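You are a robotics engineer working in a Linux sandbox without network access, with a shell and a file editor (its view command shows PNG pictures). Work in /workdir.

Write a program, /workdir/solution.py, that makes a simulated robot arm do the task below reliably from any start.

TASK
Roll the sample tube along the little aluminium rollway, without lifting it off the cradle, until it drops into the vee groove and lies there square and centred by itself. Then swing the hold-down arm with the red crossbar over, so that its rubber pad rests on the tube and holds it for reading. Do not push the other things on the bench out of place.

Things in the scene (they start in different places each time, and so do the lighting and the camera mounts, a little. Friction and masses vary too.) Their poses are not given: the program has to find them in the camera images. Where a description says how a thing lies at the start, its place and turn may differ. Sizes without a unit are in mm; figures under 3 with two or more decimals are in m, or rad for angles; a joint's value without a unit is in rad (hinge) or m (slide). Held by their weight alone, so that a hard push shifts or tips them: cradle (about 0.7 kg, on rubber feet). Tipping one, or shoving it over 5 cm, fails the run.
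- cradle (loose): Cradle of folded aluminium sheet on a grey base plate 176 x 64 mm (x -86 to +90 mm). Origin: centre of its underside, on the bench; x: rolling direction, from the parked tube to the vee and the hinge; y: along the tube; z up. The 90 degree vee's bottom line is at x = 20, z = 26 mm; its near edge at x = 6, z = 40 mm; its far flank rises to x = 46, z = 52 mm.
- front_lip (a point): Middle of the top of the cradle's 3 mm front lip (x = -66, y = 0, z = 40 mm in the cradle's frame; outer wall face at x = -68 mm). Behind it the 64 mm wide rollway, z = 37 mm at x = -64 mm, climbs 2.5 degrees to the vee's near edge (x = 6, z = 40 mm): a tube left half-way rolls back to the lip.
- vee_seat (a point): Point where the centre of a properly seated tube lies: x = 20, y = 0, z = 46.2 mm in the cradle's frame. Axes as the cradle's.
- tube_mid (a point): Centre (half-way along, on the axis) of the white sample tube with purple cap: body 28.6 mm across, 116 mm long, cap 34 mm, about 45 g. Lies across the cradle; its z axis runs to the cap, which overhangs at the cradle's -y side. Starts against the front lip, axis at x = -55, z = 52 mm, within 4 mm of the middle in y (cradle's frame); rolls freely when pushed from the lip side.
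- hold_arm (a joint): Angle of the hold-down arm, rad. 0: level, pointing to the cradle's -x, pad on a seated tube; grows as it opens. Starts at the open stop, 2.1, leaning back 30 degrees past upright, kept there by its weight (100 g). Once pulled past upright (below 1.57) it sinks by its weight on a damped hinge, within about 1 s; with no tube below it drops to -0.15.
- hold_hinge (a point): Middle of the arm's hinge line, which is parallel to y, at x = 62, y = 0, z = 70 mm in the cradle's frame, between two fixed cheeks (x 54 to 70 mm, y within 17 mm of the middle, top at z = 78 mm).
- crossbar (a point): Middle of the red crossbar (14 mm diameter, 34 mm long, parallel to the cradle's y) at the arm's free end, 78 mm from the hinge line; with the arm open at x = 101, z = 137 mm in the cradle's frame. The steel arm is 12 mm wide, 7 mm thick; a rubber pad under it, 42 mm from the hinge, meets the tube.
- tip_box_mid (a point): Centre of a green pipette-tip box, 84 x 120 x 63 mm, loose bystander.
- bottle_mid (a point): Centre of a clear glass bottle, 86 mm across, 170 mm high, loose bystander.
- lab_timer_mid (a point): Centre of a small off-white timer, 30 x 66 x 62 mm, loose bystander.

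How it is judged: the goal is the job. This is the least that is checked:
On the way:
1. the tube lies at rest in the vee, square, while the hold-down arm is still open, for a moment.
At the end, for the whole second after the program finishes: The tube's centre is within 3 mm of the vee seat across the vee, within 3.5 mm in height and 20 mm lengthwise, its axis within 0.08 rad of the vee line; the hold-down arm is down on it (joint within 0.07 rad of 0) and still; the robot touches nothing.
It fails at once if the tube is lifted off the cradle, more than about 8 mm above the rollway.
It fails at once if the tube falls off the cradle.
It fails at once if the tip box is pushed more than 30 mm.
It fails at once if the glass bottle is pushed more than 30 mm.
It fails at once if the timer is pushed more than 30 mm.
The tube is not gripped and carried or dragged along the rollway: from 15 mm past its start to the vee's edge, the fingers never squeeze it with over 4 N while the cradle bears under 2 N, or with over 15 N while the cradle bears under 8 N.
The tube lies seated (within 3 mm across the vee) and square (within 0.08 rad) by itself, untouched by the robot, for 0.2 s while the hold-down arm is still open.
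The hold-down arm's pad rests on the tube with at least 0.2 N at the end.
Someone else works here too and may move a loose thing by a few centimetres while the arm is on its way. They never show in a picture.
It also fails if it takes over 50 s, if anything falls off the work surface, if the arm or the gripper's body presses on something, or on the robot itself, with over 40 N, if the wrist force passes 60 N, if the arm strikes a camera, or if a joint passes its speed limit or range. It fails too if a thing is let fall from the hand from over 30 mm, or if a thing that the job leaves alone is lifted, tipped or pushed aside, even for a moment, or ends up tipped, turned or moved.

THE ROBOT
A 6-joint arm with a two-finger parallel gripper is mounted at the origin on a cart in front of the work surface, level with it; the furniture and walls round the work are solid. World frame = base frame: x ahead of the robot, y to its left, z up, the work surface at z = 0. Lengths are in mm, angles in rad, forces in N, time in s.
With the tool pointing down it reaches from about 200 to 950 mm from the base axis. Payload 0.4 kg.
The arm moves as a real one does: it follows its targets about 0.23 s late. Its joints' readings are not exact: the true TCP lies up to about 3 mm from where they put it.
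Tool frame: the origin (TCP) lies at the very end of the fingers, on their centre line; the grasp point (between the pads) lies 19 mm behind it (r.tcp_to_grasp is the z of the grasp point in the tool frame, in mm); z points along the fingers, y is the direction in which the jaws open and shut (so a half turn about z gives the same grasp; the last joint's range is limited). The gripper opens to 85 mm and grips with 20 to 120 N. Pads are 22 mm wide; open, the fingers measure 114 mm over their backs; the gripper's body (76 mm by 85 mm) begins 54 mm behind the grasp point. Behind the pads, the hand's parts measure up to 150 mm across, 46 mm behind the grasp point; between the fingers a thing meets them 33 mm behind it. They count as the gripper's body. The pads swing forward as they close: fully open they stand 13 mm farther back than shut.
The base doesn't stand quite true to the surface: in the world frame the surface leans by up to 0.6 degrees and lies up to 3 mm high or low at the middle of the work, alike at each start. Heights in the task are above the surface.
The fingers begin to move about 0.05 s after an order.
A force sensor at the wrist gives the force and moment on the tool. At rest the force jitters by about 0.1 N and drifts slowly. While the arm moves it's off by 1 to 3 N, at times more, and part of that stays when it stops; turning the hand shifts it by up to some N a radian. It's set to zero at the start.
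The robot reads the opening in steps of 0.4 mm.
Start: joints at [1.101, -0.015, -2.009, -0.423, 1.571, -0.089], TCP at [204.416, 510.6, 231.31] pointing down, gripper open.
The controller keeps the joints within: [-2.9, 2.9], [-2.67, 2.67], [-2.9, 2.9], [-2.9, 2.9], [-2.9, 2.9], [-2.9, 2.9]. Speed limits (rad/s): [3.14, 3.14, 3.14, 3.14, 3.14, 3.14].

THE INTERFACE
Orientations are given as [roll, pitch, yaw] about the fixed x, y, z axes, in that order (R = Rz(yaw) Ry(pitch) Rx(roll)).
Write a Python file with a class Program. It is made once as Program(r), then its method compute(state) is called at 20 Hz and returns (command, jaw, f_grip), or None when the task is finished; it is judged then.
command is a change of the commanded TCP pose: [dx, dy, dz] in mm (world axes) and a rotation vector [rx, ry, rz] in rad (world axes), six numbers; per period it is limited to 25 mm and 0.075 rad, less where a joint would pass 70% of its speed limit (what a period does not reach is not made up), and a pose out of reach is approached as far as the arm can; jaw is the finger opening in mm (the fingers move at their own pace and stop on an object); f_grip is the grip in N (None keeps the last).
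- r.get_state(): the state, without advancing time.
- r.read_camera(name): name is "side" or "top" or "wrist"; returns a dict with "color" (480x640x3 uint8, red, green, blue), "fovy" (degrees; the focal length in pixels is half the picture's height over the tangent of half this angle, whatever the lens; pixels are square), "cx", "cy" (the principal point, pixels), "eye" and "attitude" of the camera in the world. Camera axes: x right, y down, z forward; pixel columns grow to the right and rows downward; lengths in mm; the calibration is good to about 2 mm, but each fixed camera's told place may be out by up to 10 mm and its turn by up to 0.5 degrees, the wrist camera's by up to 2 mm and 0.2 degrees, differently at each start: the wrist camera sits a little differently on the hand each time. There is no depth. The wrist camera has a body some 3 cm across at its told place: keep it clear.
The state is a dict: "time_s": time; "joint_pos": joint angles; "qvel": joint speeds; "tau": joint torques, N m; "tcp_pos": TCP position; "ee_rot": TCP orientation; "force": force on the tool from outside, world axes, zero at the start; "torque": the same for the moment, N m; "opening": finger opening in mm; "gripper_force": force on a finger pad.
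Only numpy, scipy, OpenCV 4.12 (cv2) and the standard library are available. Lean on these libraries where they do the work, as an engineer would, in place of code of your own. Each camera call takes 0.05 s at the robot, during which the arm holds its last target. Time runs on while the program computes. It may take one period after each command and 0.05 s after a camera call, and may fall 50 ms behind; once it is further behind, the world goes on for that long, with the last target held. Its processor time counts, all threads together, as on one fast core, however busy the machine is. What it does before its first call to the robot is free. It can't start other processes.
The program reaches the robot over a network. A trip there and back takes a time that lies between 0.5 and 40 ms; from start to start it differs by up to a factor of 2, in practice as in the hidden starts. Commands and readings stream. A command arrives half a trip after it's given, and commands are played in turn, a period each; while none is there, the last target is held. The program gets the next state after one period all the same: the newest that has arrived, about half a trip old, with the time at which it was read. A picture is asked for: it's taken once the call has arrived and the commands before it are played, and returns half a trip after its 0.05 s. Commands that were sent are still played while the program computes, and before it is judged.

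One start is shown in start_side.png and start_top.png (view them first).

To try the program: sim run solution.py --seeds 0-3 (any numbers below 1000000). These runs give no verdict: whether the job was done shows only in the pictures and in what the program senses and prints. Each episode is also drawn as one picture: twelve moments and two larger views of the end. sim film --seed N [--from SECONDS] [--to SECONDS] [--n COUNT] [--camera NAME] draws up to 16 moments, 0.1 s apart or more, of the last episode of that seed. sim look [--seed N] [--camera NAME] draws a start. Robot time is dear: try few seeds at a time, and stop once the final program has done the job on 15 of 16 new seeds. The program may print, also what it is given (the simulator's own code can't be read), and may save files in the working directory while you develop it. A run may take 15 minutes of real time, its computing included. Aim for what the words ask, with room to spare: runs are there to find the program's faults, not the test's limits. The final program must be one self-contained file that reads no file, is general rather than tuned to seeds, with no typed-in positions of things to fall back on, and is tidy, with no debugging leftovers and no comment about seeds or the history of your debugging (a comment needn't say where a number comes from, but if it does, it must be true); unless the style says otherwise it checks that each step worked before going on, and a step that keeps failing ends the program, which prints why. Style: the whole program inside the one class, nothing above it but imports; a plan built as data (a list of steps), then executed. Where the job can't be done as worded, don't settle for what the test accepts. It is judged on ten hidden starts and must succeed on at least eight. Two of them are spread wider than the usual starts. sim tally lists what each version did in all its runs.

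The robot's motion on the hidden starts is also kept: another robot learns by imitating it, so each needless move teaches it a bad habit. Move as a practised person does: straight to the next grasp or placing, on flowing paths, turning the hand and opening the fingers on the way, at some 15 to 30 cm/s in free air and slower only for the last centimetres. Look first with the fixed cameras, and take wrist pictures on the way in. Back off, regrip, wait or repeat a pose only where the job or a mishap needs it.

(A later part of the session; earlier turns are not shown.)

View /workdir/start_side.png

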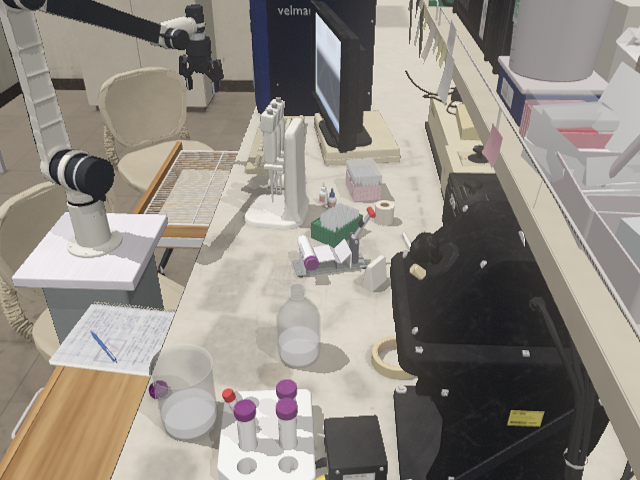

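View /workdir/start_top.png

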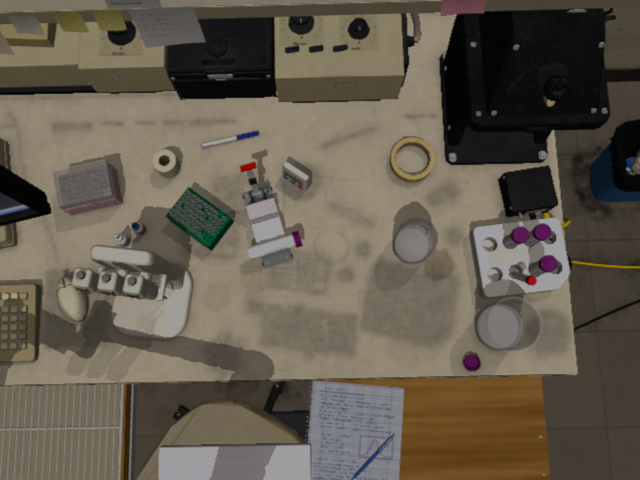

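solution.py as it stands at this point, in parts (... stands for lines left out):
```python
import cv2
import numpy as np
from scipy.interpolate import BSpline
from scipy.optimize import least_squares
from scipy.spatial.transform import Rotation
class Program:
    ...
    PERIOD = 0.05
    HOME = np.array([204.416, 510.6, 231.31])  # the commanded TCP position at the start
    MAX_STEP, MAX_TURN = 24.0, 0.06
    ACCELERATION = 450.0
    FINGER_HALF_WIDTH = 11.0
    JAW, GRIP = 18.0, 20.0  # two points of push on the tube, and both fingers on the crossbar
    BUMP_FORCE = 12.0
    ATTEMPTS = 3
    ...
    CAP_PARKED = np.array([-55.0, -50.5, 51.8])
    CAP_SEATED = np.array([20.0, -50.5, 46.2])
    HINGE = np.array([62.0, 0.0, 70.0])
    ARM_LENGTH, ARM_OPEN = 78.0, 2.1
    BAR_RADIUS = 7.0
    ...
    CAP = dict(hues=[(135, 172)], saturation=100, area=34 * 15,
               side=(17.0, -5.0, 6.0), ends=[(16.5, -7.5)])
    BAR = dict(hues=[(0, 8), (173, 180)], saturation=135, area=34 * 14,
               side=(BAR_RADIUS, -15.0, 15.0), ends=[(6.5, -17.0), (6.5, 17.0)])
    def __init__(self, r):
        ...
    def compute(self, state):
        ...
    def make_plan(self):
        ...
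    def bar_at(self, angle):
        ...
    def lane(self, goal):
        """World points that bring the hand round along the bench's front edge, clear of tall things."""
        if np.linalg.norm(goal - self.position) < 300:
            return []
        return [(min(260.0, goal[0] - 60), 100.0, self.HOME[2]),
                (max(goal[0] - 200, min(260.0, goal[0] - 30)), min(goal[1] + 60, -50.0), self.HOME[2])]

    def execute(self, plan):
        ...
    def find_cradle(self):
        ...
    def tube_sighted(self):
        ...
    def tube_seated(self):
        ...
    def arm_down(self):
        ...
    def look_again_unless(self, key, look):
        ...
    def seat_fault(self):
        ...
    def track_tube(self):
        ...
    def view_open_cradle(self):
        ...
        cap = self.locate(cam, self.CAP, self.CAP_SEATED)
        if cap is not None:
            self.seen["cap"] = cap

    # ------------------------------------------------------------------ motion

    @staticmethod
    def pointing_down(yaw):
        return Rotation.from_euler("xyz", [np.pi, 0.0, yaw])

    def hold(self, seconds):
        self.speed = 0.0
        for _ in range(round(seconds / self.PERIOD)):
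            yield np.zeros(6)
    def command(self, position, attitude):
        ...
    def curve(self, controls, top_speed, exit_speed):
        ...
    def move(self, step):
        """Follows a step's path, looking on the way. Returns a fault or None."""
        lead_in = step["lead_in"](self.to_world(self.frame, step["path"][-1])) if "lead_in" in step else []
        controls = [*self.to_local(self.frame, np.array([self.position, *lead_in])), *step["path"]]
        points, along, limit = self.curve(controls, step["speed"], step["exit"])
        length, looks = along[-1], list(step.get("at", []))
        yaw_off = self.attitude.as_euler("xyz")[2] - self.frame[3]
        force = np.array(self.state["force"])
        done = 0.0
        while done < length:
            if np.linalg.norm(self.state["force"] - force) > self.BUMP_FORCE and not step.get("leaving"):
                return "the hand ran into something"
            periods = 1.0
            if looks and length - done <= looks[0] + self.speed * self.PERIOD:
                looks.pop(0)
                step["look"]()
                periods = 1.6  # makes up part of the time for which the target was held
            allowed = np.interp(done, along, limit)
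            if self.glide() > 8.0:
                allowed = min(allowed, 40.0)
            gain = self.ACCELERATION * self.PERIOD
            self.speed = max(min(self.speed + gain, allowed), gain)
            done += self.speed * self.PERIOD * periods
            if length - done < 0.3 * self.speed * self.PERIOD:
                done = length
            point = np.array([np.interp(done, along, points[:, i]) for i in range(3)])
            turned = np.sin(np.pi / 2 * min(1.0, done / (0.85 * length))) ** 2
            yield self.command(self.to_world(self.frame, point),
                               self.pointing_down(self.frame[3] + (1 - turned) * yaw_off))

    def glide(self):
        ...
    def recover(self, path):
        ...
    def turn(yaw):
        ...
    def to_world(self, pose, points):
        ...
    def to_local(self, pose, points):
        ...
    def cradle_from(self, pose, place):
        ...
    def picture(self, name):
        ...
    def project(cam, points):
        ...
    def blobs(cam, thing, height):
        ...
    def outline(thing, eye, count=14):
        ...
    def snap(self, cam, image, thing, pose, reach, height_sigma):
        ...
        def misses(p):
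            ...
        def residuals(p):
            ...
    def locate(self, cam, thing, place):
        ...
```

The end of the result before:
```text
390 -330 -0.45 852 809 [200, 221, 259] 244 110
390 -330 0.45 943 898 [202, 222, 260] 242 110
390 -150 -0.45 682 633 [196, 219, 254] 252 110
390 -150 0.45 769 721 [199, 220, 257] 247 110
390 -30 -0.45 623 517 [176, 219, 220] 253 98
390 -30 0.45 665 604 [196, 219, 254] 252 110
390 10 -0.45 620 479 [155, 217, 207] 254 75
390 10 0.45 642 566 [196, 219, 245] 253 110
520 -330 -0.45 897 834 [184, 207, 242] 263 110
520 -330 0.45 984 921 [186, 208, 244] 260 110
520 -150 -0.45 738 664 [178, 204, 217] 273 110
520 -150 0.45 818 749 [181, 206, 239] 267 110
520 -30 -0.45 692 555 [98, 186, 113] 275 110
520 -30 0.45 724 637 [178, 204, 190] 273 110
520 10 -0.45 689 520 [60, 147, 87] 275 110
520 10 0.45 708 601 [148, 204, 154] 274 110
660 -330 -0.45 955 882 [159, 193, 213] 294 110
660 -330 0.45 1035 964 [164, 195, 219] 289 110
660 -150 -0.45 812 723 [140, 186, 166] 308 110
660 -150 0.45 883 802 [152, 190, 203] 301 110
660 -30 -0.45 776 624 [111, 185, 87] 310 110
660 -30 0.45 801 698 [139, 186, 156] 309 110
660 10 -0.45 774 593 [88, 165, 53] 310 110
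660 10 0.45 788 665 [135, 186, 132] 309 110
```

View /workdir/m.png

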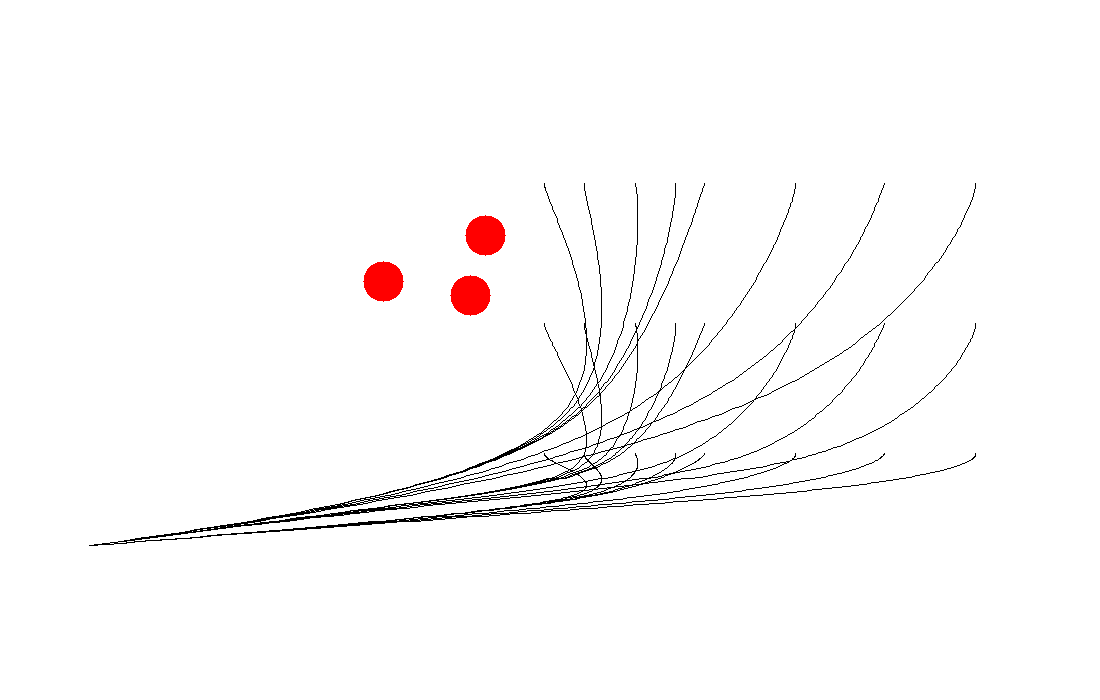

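```bash
cd /workdir; sed -i 's/min(goal\[1\] + 60, -50.0)/min(goal[1] + 60, -30.0)/' solution.py; cat solution.py hooks.py > dbg.py; cat >> dbg.py <<'E'
    def make_plan(s):
        p=super().make_plan(); p[2]['path']=[(-104,0,85),(-110,0,46.5),(-105,0,46.5)];p[2]['exit']=12; p[3]['speed']=12; return p
E
sim run dbg.py --seeds 5
cat > an.py <<'E'
import pickle,glob,sys,numpy as np,cv2
from solution import Program
np.set_printoptions(precision=2,suppress=True,linewidth=170)
def load(k=-1): return pickle.load(open(sorted(glob.glob('d/r_*'))[k],'rb'))
P=Program(None)
def trace(k=-1,step=2,only=None):
    log,pics,locs=load(k);cr=[l[3] for l in log if l[2]=='roll'][0];prev=None
    for st,p,cur,c in log[::step]:
        v=0 if prev is None else np.linalg.norm(st['tcp_pos']-prev['tcp_pos'])/max(1e-6,st['time_s']-prev['time_s']);prev=st
        if only is None or cur in only: print('%.2f %-8s'%(st['time_s'],cur),P.to_local(cr,st['tcp_pos']).round(1),'v%4.0f'%v,st['force']@P.turn(cr[3]))
def sheet(k=-1):
    im=[c['color'][...,::-1] for n,c,*_ in load(k)[1]];im+=[im[0]*0]*(-len(im)%3)
    cv2.imwrite('m.png',np.vstack([np.hstack(im[i:i+3]) for i in range(0,len(im),3)]))
E
python3 -c "
from an import *
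trace(step=3);sheet()"
```

View /workdir/m.png

```text
seed 5: ran (14.33 s)
  peaks (forces smoothed over 0.04 s; joint_speed as a share of its limit): {'wrist_N': 2.02, 'joint_speed': 0.34}
  printed:
    3.46 approach cap tcp [-184.   91.  196.] None
    3.87 approach cap tcp [-133.   18.  154.] ('off', [6.1, 0.1, 7.5], 0.7, 'z', 59.3)
    4.22 lower cap tcp [-112.    1.  113.] ('off', [0.1, -0.3, -1.3], -0.2, 'z', 58.0)
    9.84 rise bar tcp [ 16.  -1. 140.] ('off', [0.7, -1.3, -3.9], 0.2, 'z', 139.7)
    9.84 rise cap tcp [ 16.   1. 143.] ('off', [0.7, 0.6, 4.0], -0.2, 'z', 52.5)
    12.45 withdraw bar tcp [ -0.  -1. 167.] ('off', [-0.1, -0.1, 13.6], -0.2, 'z', 86.0)
    12.71 withdraw bar tcp [ -4.  -0. 169.] ('off', [-1.4, -0.3, -2.6], 0.1, 'z', 69.8)
    12.97 withdraw bar tcp [ -5.   0. 170.] ('off', [-1.6, -0.3, -3.2], 0.1, 'z', 69.2)
    Done: the tube is seated and the hold-down arm rests on it.
    cradle [ 5.6764e+02 -3.0088e+02  2.3700e+00  3.0000e-01]
seed 5 drawn, picture: /workdir/pics/film_3_5.png
1 run
0.00 approach [-108.9  879.1  222.5] v   0 [0. 0. 0.]
0.21 approach [-108.9  879.1  222.9] v   2 [-0.13 -0.18  0.14]
0.36 approach [-110.2  876.7  224.9] v  22 [-0.87  1.88  0.47]
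0.51 approach [-111.3  863.9  225.2] v  86 [ 0.47  0.84 -0.29]
0.66 approach [-113.8  842.2  226. ] v 146 [ 0.45 -0.24 -0.09]
0.81 approach [-118.6  810.8  226.5] v 212 [ 0.84  1.42 -0.67]
0.96 approach [-124.7  772.9  227. ] v 256 [-0.03  1.27  0.11]
1.11 approach [-131.6  732.5  227.3] v 273 [-1.26 -0.1   1.25]
1.26 approach [-138.8  691.3  227.4] v 279 [-0.63  0.64  0.27]
1.41 approach [-146.2  650.   227.3] v 280 [ 0.74 -1.79 -0.16]
1.56 approach [-153.8  608.6  227. ] v 280 [ 1.16 -0.27 -1.09]
1.71 approach [-161.3  567.3  226.6] v 280 [-0.24 -0.41 -0.16]
1.86 approach [-168.9  526.   226. ] v 280 [ 0.49 -0.3   0.2 ]
2.01 approach [-176.5  484.9  225.3] v 279 [ 0.57 -0.09  0.85]
2.16 approach [-184.   443.9  225.2] v 278 [ 0.87 -0.31  0.89]
2.31 approach [-191.5  402.8  224.1] v 278 [-0.2  -1.41  0.15]
2.46 approach [-199.4  361.9  222.2] v 278 [-0.94 -0.71  1.05]
2.61 approach [-207.3  320.5  218.3] v 282 [ 0.73 -0.11  0.4 ]
2.76 approach [-212.5  279.6  215.7] v 276 [ 0.3  -0.46 -0.47]
2.91 approach [-215.6  238.4  213.3] v 276 [ 0.45 -0.56 -0.04]
3.06 approach [-215.3  197.3  209.7] v 275 [ 0.32 -0.91  0.  ]
3.21 approach [-210.2  156.7  204.5] v 275 [ 0.66 -1.07  1.67]
3.36 approach [-199.5  117.5  196.9] v 275 [0.86 0.12 0.44]
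3.57 approach [-176.5   68.8  181.5] v 269 [ 0.7  -1.    0.21]
3.72 approach [-158.    40.7  167.2] v 243 [ 0.94 -0.07 -0.1 ]
3.87 approach [-138.3   19.   147.9] v 234 [ 1.18 -1.16 -0.61]
4.08 lower    [-120.2    5.7  123.4] v 160 [ 1.16 -0.25  0.01]
4.22 lower    [-111.8    1.5  114.6] v  86 [ 0.68 -0.58  0.26]
4.44 lower    [-105.3   -0.7   99.5] v  77 [1.02 0.15 0.65]
4.59 lower    [-104.1   -0.6   84.5] v 100 [ 0.6  -1.16  0.17]
4.74 roll     [-104.8    0.3   67.4] v 114 [0.79 0.45 0.57]
4.89 roll     [-105.4    0.    54.3] v  87 [-0.12  0.43 -1.12]
5.04 roll     [-105.5   -0.8   48.4] v  40 [ 1.19  0.23 -0.39]
5.19 roll     [-102.2    0.7   45.9] v  30 [ 0.42 -0.2   0.2 ]
5.34 roll     [-97.6   0.2  46.3] v  31 [ 0.58 -0.15 -0.69]
5.49 roll     [-93.4  -0.2  46.9] v  29 [ 0.27 -0.78 -0.53]
5.64 roll     [-89.8  -0.1  46.8] v  24 [-0.06 -0.56 -0.26]
5.79 roll     [-86.5  -0.1  46.8] v  23 [ 0.12 -0.69  0.12]
5.94 roll     [-83.1  -0.   46.8] v  22 [ 0.02  0.06 -0.21]
6.09 roll     [-80.   -0.2  46.8] v  21 [ 0.34 -0.37 -0.15]
6.24 roll     [-76.5  -0.1  46.8] v  23 [ 0.   -0.26 -0.15]
6.39 roll     [-73.1  -0.1  46.9] v  23 [ 0.04 -0.05 -0.03]
6.54 roll     [-69.7  -0.   46.9] v  23 [ 0.52 -0.41 -0.15]
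6.69 roll     [-66.3  -0.   46.9] v  23 [ 0.22 -0.46  0.34]
6.84 roll     [-62.9  -0.   46.9] v  23 [ 0.14 -0.77 -0.43]
6.99 roll     [-59.6  -0.   47. ] v  22 [ 0.19  0.08 -0.37]
7.14 roll     [-56.2  -0.   47. ] v  23 [-0.19 -0.52 -0.2 ]
7.29 roll     [-52.8  -0.   47. ] v  22 [-0.21 -0.61 -0.09]
7.44 roll     [-49.4  -0.   47.1] v  23 [-0.2  -0.46  0.23]
7.59 roll     [-46.   -0.   47.1] v  22 [ 0.01 -0.63 -0.13]
7.74 roll     [-42.7  -0.   47.2] v  23 [-0.15 -0.17 -0.15]
7.89 roll     [-39.3  -0.   47.2] v  22 [ 0.12 -0.31 -0.01]
8.04 roll     [-35.9  -0.   47.2] v  23 [ 0.45 -0.    0.16]
8.19 roll     [-32.5  -0.   47.3] v  22 [ 0.17 -0.3   0.21]
8.34 roll     [-29.2  -0.   47.3] v  22 [ 0.18 -0.08  0.23]
8.49 roll     [-25.8  -0.   47.3] v  23 [ 0.48 -0.15 -0.16]
8.64 roll     [-22.4  -0.   47.4] v  23 [ 0.41 -0.18  0.14]
8.79 roll     [-19.    0.   47.4] v  23 [ 0.27 -0.43  0.23]
8.94 rise     [-15.6   0.1  47.4] v  22 [ 0.16 -0.28  0.18]
9.09 rise     [-12.9   0.2  48. ] v  18 [ 0.27 -0.05  0.34]
9.24 rise     [-12.6   0.9  51.9] v  27 [ 0.11 -0.33  0.13]
9.39 rise     [-11.5   0.3  68.4] v 110 [ 0.32 -0.06 -1.02]
9.54 rise     [-7.8 -0.4 92.4] v 162 [ 0.06 -0.58 -1.07]
9.69 rise     [  1.3  -0.8 118.2] v 182 [ 0.52 -0.6   0.78]
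9.84 rise     [ 16.2  -1.  139.6] v 174 [-0.5  -0.73  0.48]
10.05 hook     [ 42.   -0.3 159.2] v 155 [-0.09 -0.05  1.07]
10.20 hook     [ 61.   -1.1 162.3] v 129 [0.37 0.12 0.17]
10.35 hook     [ 83.2  -1.8 163.5] v 148 [-0.23  0.36  0.33]
10.50 hook     [105.7  -1.8 162.4] v 150 [0.52 0.32 0.35]
10.65 hook     [123.4   0.6 155.3] v 128 [ 0.58  0.23 -0.02]
10.80 hook     [131.3   0.7 141.9] v 104 [ 1.11 -0.24  0.21]
10.95 swing    [132.6  -1.2 133. ] v  62 [ 0.9  -0.31  0.3 ]
11.10 swing    [126.4  -0.5 125.5] v  64 [ 1.06 -0.02 -0.77]
11.25 swing    [114.9  -0.8 127. ] v  78 [2.09 0.89 1.18]
11.40 swing    [100.3  -1.5 132.1] v 103 [1.28 0.22 0.56]
11.55 swing    [ 83.6  -1.8 133.4] v 112 [ 1.1  -0.59  0.96]
11.70 withdraw [ 67.2  -2.  131.9] v 110 [0.81 0.   0.89]
11.85 withdraw [ 51.9  -2.1 129.6] v 103 [ 0.62 -0.71 -0.  ]
12.00 withdraw [ 37.9  -2.6 133.6] v  97 [ 0.74 -0.59 -0.58]
12.15 withdraw [ 23.2  -3.2 145.1] v 125 [ 0.37 -0.4   0.82]
12.30 withdraw [  8.5  -3.7 156.9] v 126 [-0.35  0.37  0.21]
12.45 withdraw [  0.2  -2.7 163.2] v  69 [ 0.42 -0.72 -0.35]
12.66 withdraw [ -3.4  -1.9 165.4] v  21 [ 0.21 -0.71  0.36]
12.88 withdraw [ -4.1  -1.7 165.9] v   4 [ 0.22 -0.21  0.16]
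```

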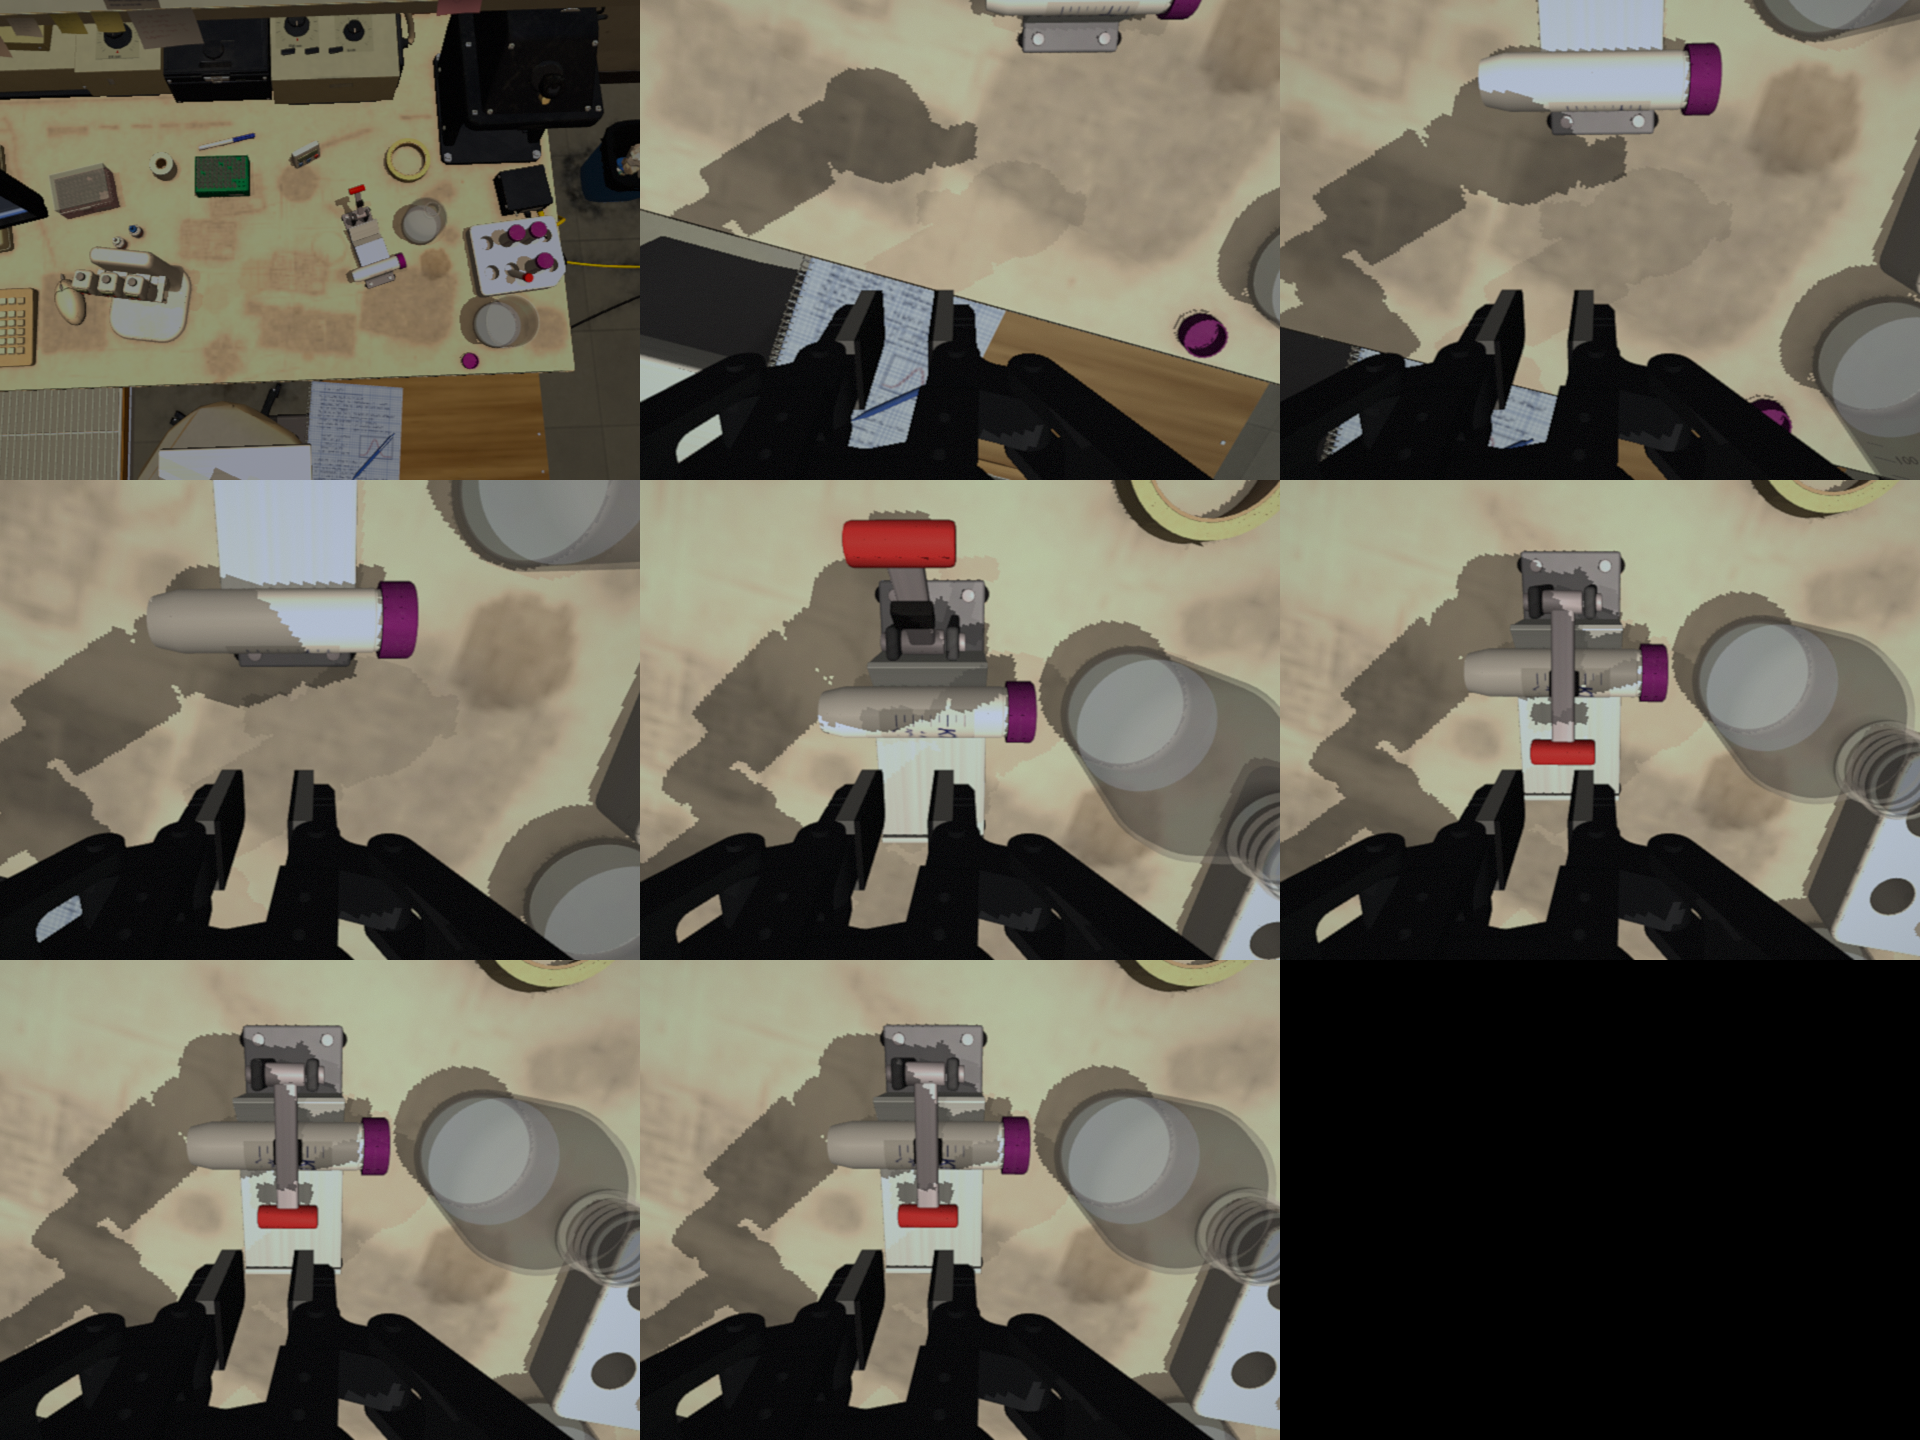

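```bash
cd /workdir; python3 - <<'E'
s=open('solution.py').read()
s=s.replace('''    def pointing_down(yaw):
        return Rotation.from_euler("xyz", [np.pi, 0.0, yaw])''','''    def pointing_down(yaw, lean=0.0):
        return Rotation.from_euler("xyz", [np.pi, -lean, yaw])''')
s=s.replace('''        yaw_off = self.attitude.as_euler("xyz")[2] - self.frame[3]
''','''        _, pitch, yaw = self.attitude.as_euler("xyz")
        first, last = np.array([yaw - self.frame[3], -pitch]), np.array([0.0, step.get("lean", -pitch)])
''')
s=s.replace('''            yield self.command(self.to_world(self.frame, point),
                               self.pointing_down(self.frame[3] + (1 - turned) * yaw_off))''','''            yaw, lean = first + turned * (last - first)
            yield self.command(self.to_world(self.frame, point), self.pointing_down(self.frame[3] + yaw, lean))''')
open('solution.py','w').write(s)
E
cat solution.py hooks.py > dbg.py; cat >> dbg.py <<'E'
    def snapshot(s):
        s.picture('wrist')
    def touch(s):
        yield from s.hold(.6)
        f=s.state['force'][2];p=s.position.copy()
        for i in range(90):
            p=p-[0,0,.2]
            yield s.command(p,s.attitude)
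            d=s.state['force'][2]-f
            if d>.8: print('touch',s.to_local(s.cradle,s.state['tcp_pos']).round(2),s.state['tcp_pos'].round(2),round(d,1))
            if d>3: break
        yield s.command(p+[0,0,10],s.attitude)
    def make_plan(s):
        p=super().make_plan()[:3]; p[1]['lean']=.26; p[1]['at']=[150,75,5]
        for i,(a,z) in enumerate([(0,46.5),(.17,45),(.26,44),(.35,44.5)]):
            p+=[dict(name=f'b{i}',path=[(-92,0,z)],speed=40,exit=0,lean=a),
                dict(name='roll' if i==0 else f'r{i}',path=[(-30,0,z)],speed=50,exit=0,look=s.snapshot,at=[50,35,20,5]),
                dict(name=f'w{i}',check=lambda:s.hold(.3)),dict(name=f'x{i}',path=[(-30,0,z+.5)],speed=10,exit=0,look=s.snapshot,at=[5]),
                dict(name=f'y{i}',path=[(-88,0,z)],speed=60,exit=0),dict(name=f'v{i}',check=lambda:s.hold(.4))]
        p[2]['path']=[(-99,0,85),(-98,0,50)];p[2]['exit']=0
        p+=[dict(name='u',path=[(-95,0,100),(-15,0,110),(-15,0,48)],speed=150,exit=0,lean=0,look=s.track_tube,at=[110,80],check=s.touch)]
        p[-1]['look']=s.snapshot
        return p
E
sim run dbg.py --seeds 5
python3 -c "
from an import *
log,pics,locs=load();im=[]
for n,c,st,cur,cr in pics:
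    if cur[0] in 'rx':
        im.append(c['color'][170:330,130:480,::-1].copy());cv2.putText(im[-1],cur+' %.0f'%P.to_local(cr,st['tcp_pos'])[0],(2,14),0,.5,(0,0,255))
cv2.imwrite('m.png',np.vstack([np.hstack(im[i:i+5]) for i in range(0,20,5)]))"
```

View /workdir/m.png

```text
seed 5: ran (24.66 s)
  peaks (forces smoothed over 0.04 s; joint_speed as a share of its limit): {'wrist_N': 5.96, 'joint_speed': 0.38}
  printed:
    3.21 approach cap tcp [-206.  155.  211.] None
    3.52 approach cap tcp [-181.   83.  194.] ('off', [6.1, -0.0, 7.5], 1.6, 'z', 59.3)
    4.12 approach cap tcp [-129.   13.  149.] ('off', [-0.1, -0.3, -0.5], -0.8, 'z', 58.8)
    4.39 lower cap tcp [-113.    1.  122.] ('off', [-0.0, 0.2, 0.5], 0.0, 'z', 59.3)
    touch [-1.489e+01 -2.000e-02  3.727e+01] [ 551.86 -303.85   44.79] 1.1
    touch [-14.88  -0.06  37.2 ] [ 551.88 -303.89   44.72] 2.5
    touch [-14.85  -0.09  37.16] [ 551.91 -303.9    44.68] 3.6
    Done: the tube is seated and the hold-down arm rests on it.
    cradle [ 5.6607e+02 -2.9941e+02  7.5200e+00  3.0000e-01]
seed 5 drawn, picture: /workdir/pics/film_4_5.png
1 run
Traceback (most recent call last):
  File "<string>", line 5, in <module>
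    if cur[0] in 'rx':
       ~~~^^^
IndexError: string index out of range
```

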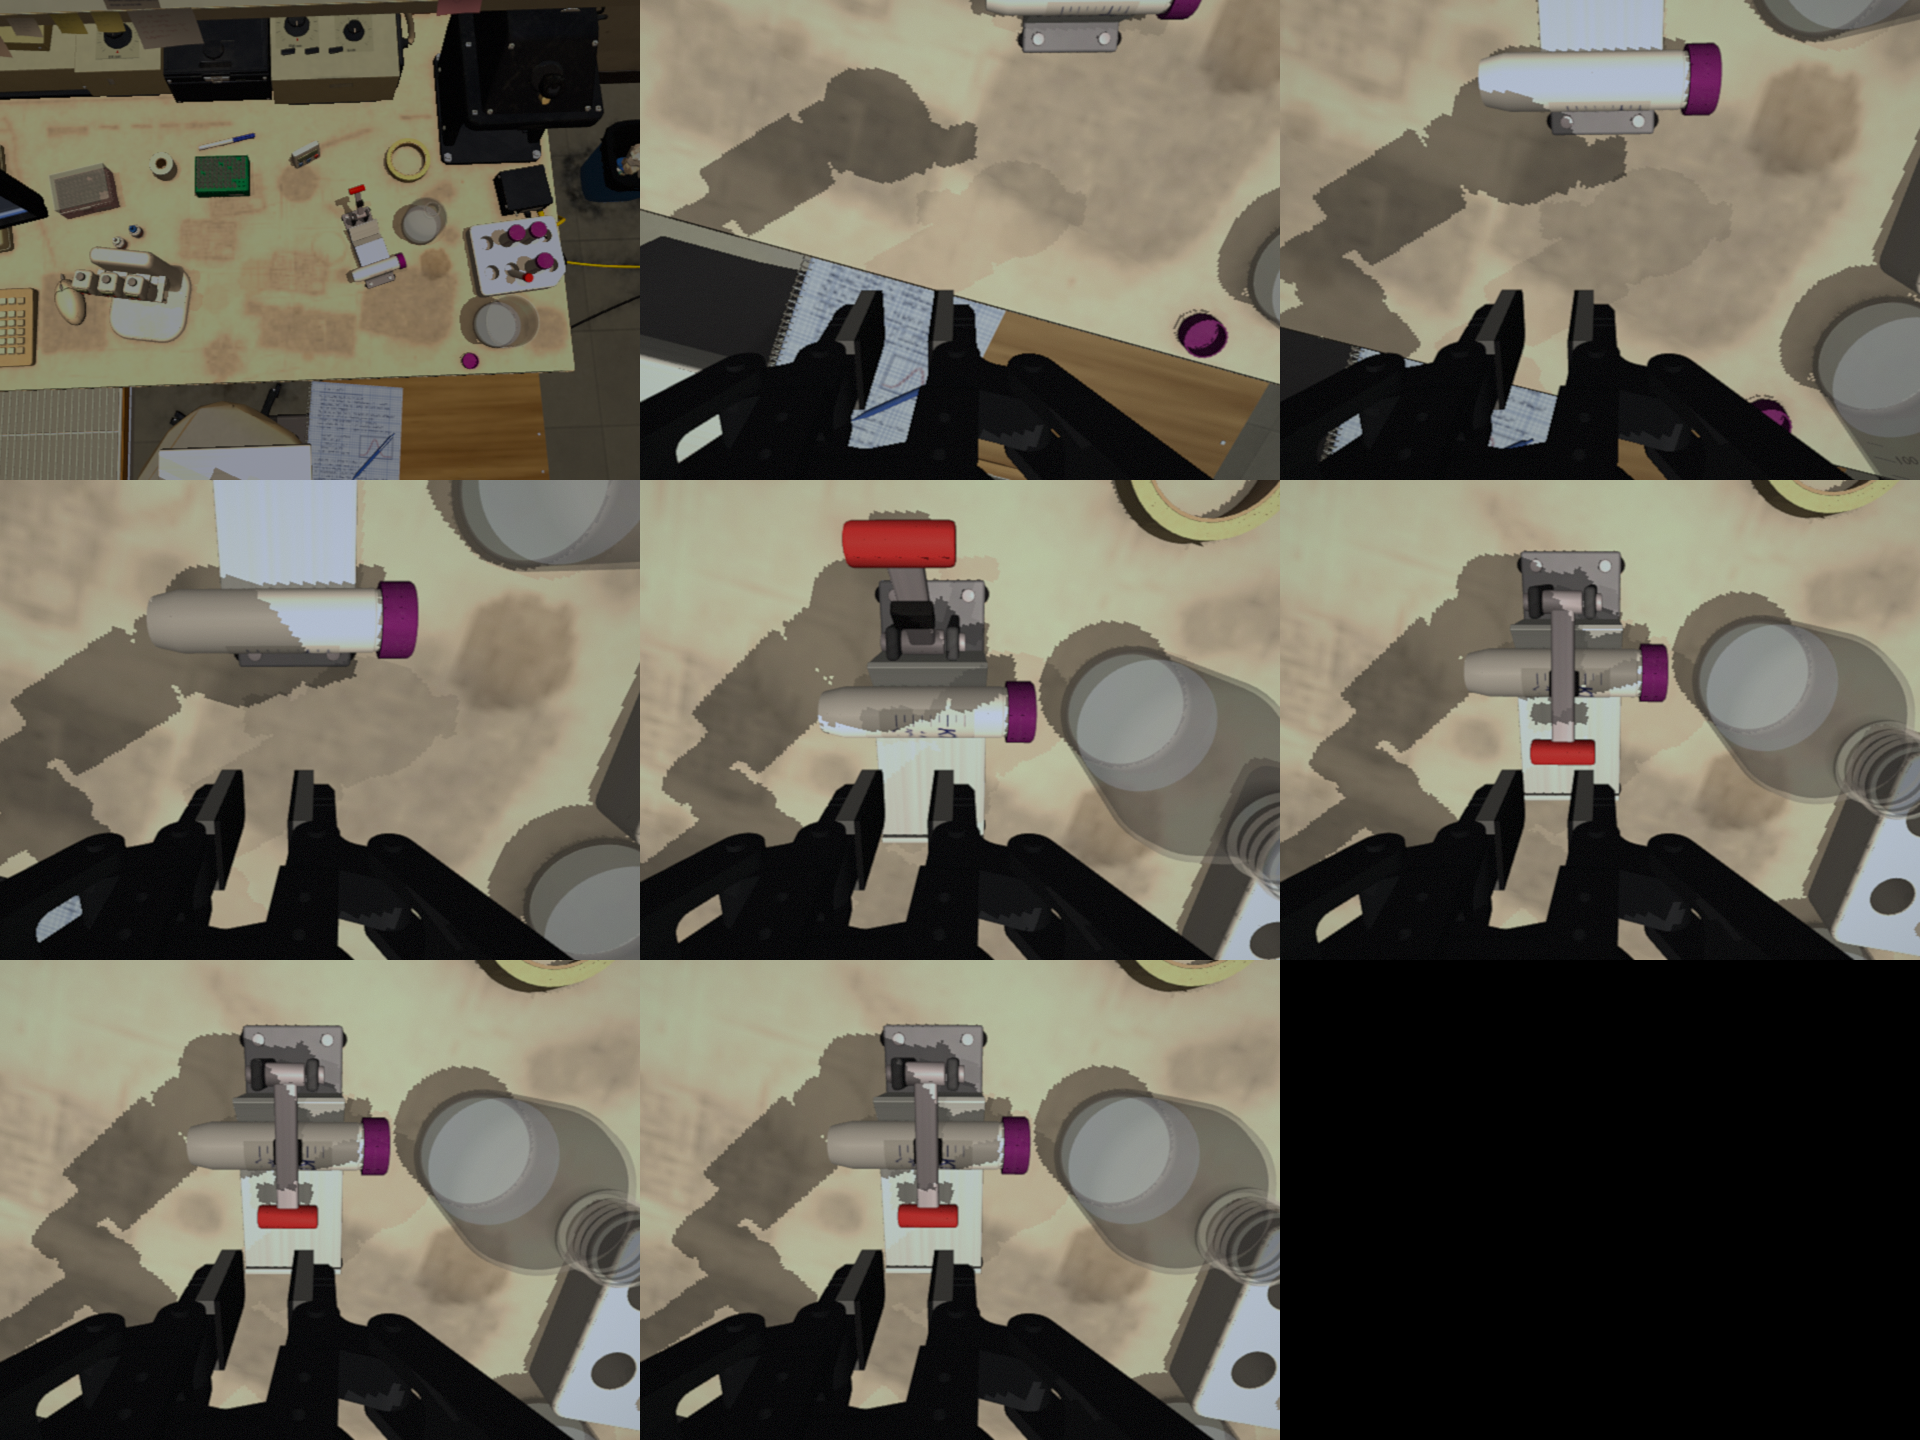

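```bash
cd /workdir; python3 -c "
from an import *
log,pics,locs=load();im=[]
for n,c,st,cur,cr in pics:
    if cur and cur[0] in 'rx':
        im.append(c['color'][170:330,130:480,::-1].copy());cv2.putText(im[-1],cur+' %.0f'%P.to_local(cr,st['tcp_pos'])[0],(2,14),0,.5,(0,0,255))
print(len(im))
cv2.imwrite('m.png',np.vstack([np.hstack(im[i:i+5]) for i in range(0,20,5)]))
trace(step=3,only=['roll','r1','r2','r3'])"
```

View /workdir/m.png

```text
20
5.10 roll     [-98.4   1.1  53.1] v  96 [ 0.26  1.08 -0.44]
5.25 roll     [-93.7   1.3  47.3] v  50 [ 0.49 -0.27  0.29]
5.46 roll     [-84.9   2.   45.8] v  43 [ 0.69 -0.09 -0.94]
5.61 roll     [-78.8   0.9  46.1] v  41 [ 0.3  -0.59 -0.63]
5.83 roll     [-70.   -0.3  46.4] v  41 [-0.19 -0.55  0.85]
5.97 roll     [-64.   -1.1  46.5] v  40 [ 0.27 -0.4   0.25]
6.18 roll     [-53.9  -0.5  46.5] v  49 [-0.21 -0.88  0.06]
6.39 roll     [-43.7  -0.1  46.5] v  49 [ 0.12  0.07 -0.1 ]
6.54 roll     [-37.2   0.   46.5] v  43 [ 0.5  -0.55 -0.3 ]
6.69 roll     [-32.4   0.2  46.5] v  32 [ 0.34 -0.49  0.35]
8.56 r1       [-87.6   1.   45.9] v   8 [ 1.89  0.92 -0.52]
8.77 r1       [-86.2  -0.7  46.9] v  11 [ 0.56 -0.22  0.12]
8.92 r1       [-82.5   0.4  44.9] v  29 [-0.04 -0.24 -0.18]
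9.12 r1       [-72.8   0.5  44.4] v  47 [0.33 0.57 0.59]
9.28 r1       [-65.5  -0.   44.9] v  49 [-0.05 -0.56  0.55]
9.49 r1       [-55.2  -0.1  45.2] v  47 [-0.14 -0.57  0.44]
9.64 r1       [-48.5  -0.   45.1] v  44 [ 0.13 -0.49  0.39]
9.85 r1       [-39.4  -0.   45. ] v  44 [-0.07 -0.44  0.54]
10.00 r1       [-33.6   0.1  45.1] v  38 [ 0.11 -0.39  0.11]
11.86 r2       [-85.8   1.6  45.9] v  16 [ 1.08 -0.13  0.24]
12.01 r2       [-89.5  -1.   45.7] v  30 [ 0.3  -0.2   0.18]
12.22 r2       [-84.9   0.3  43.3] v  25 [ 0.66 -0.07  0.35]
12.38 r2       [-78.2   0.6  43. ] v  45 [ 0.38 -0.53  0.33]
12.59 r2       [-67.5   0.2  43.8] v  49 [-0.17 -0.52  0.56]
12.80 r2       [-57.4  -0.1  44.3] v  49 [ 0.14 -0.46  0.69]
12.95 r2       [-50.9  -0.2  44.2] v  43 [-0.09 -0.63 -0.13]
13.16 r2       [-41.6  -0.1  44.1] v  45 [-0.42 -0.13 -0.51]
13.31 r2       [-35.2  -0.   44.1] v  42 [ 0.3  -0.51 -0.32]
13.46 r2       [-31.5   0.3  44. ] v  25 [ 0.03 -0.41  0.08]
15.18 r3       [-86.6   0.7  44.7] v   8 [ 0.08 -0.47  0.23]
15.32 r3       [-89.7  -0.9  45.8] v  24 [-0.61 -1.05 -0.52]
15.53 r3       [-86.3  -0.4  44.6] v  18 [-0.47 -0.49  0.05]
15.68 r3       [-80.7   0.7  43.3] v  39 [-0.26 -0.82 -0.22]
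15.89 r3       [-70.1   0.2  44.2] v  51 [-0.74 -0.63  0.16]
16.04 r3       [-62.8   0.1  44.4] v  48 [-0.18 -0.25 -0.02]
16.26 r3       [-53.2   0.1  44.5] v  44 [ 0.16 -0.75 -0.07]
16.47 r3       [-43.5  -0.1  44.6] v  46 [ 0.82 -0.71  0.4 ]
16.62 r3       [-37.1  -0.2  44.7] v  43 [ 0.1  -0.17 -0.09]
16.77 r3       [-32.3  -0.1  44.9] v  32 [-0.62 -0.86  0.94]
```

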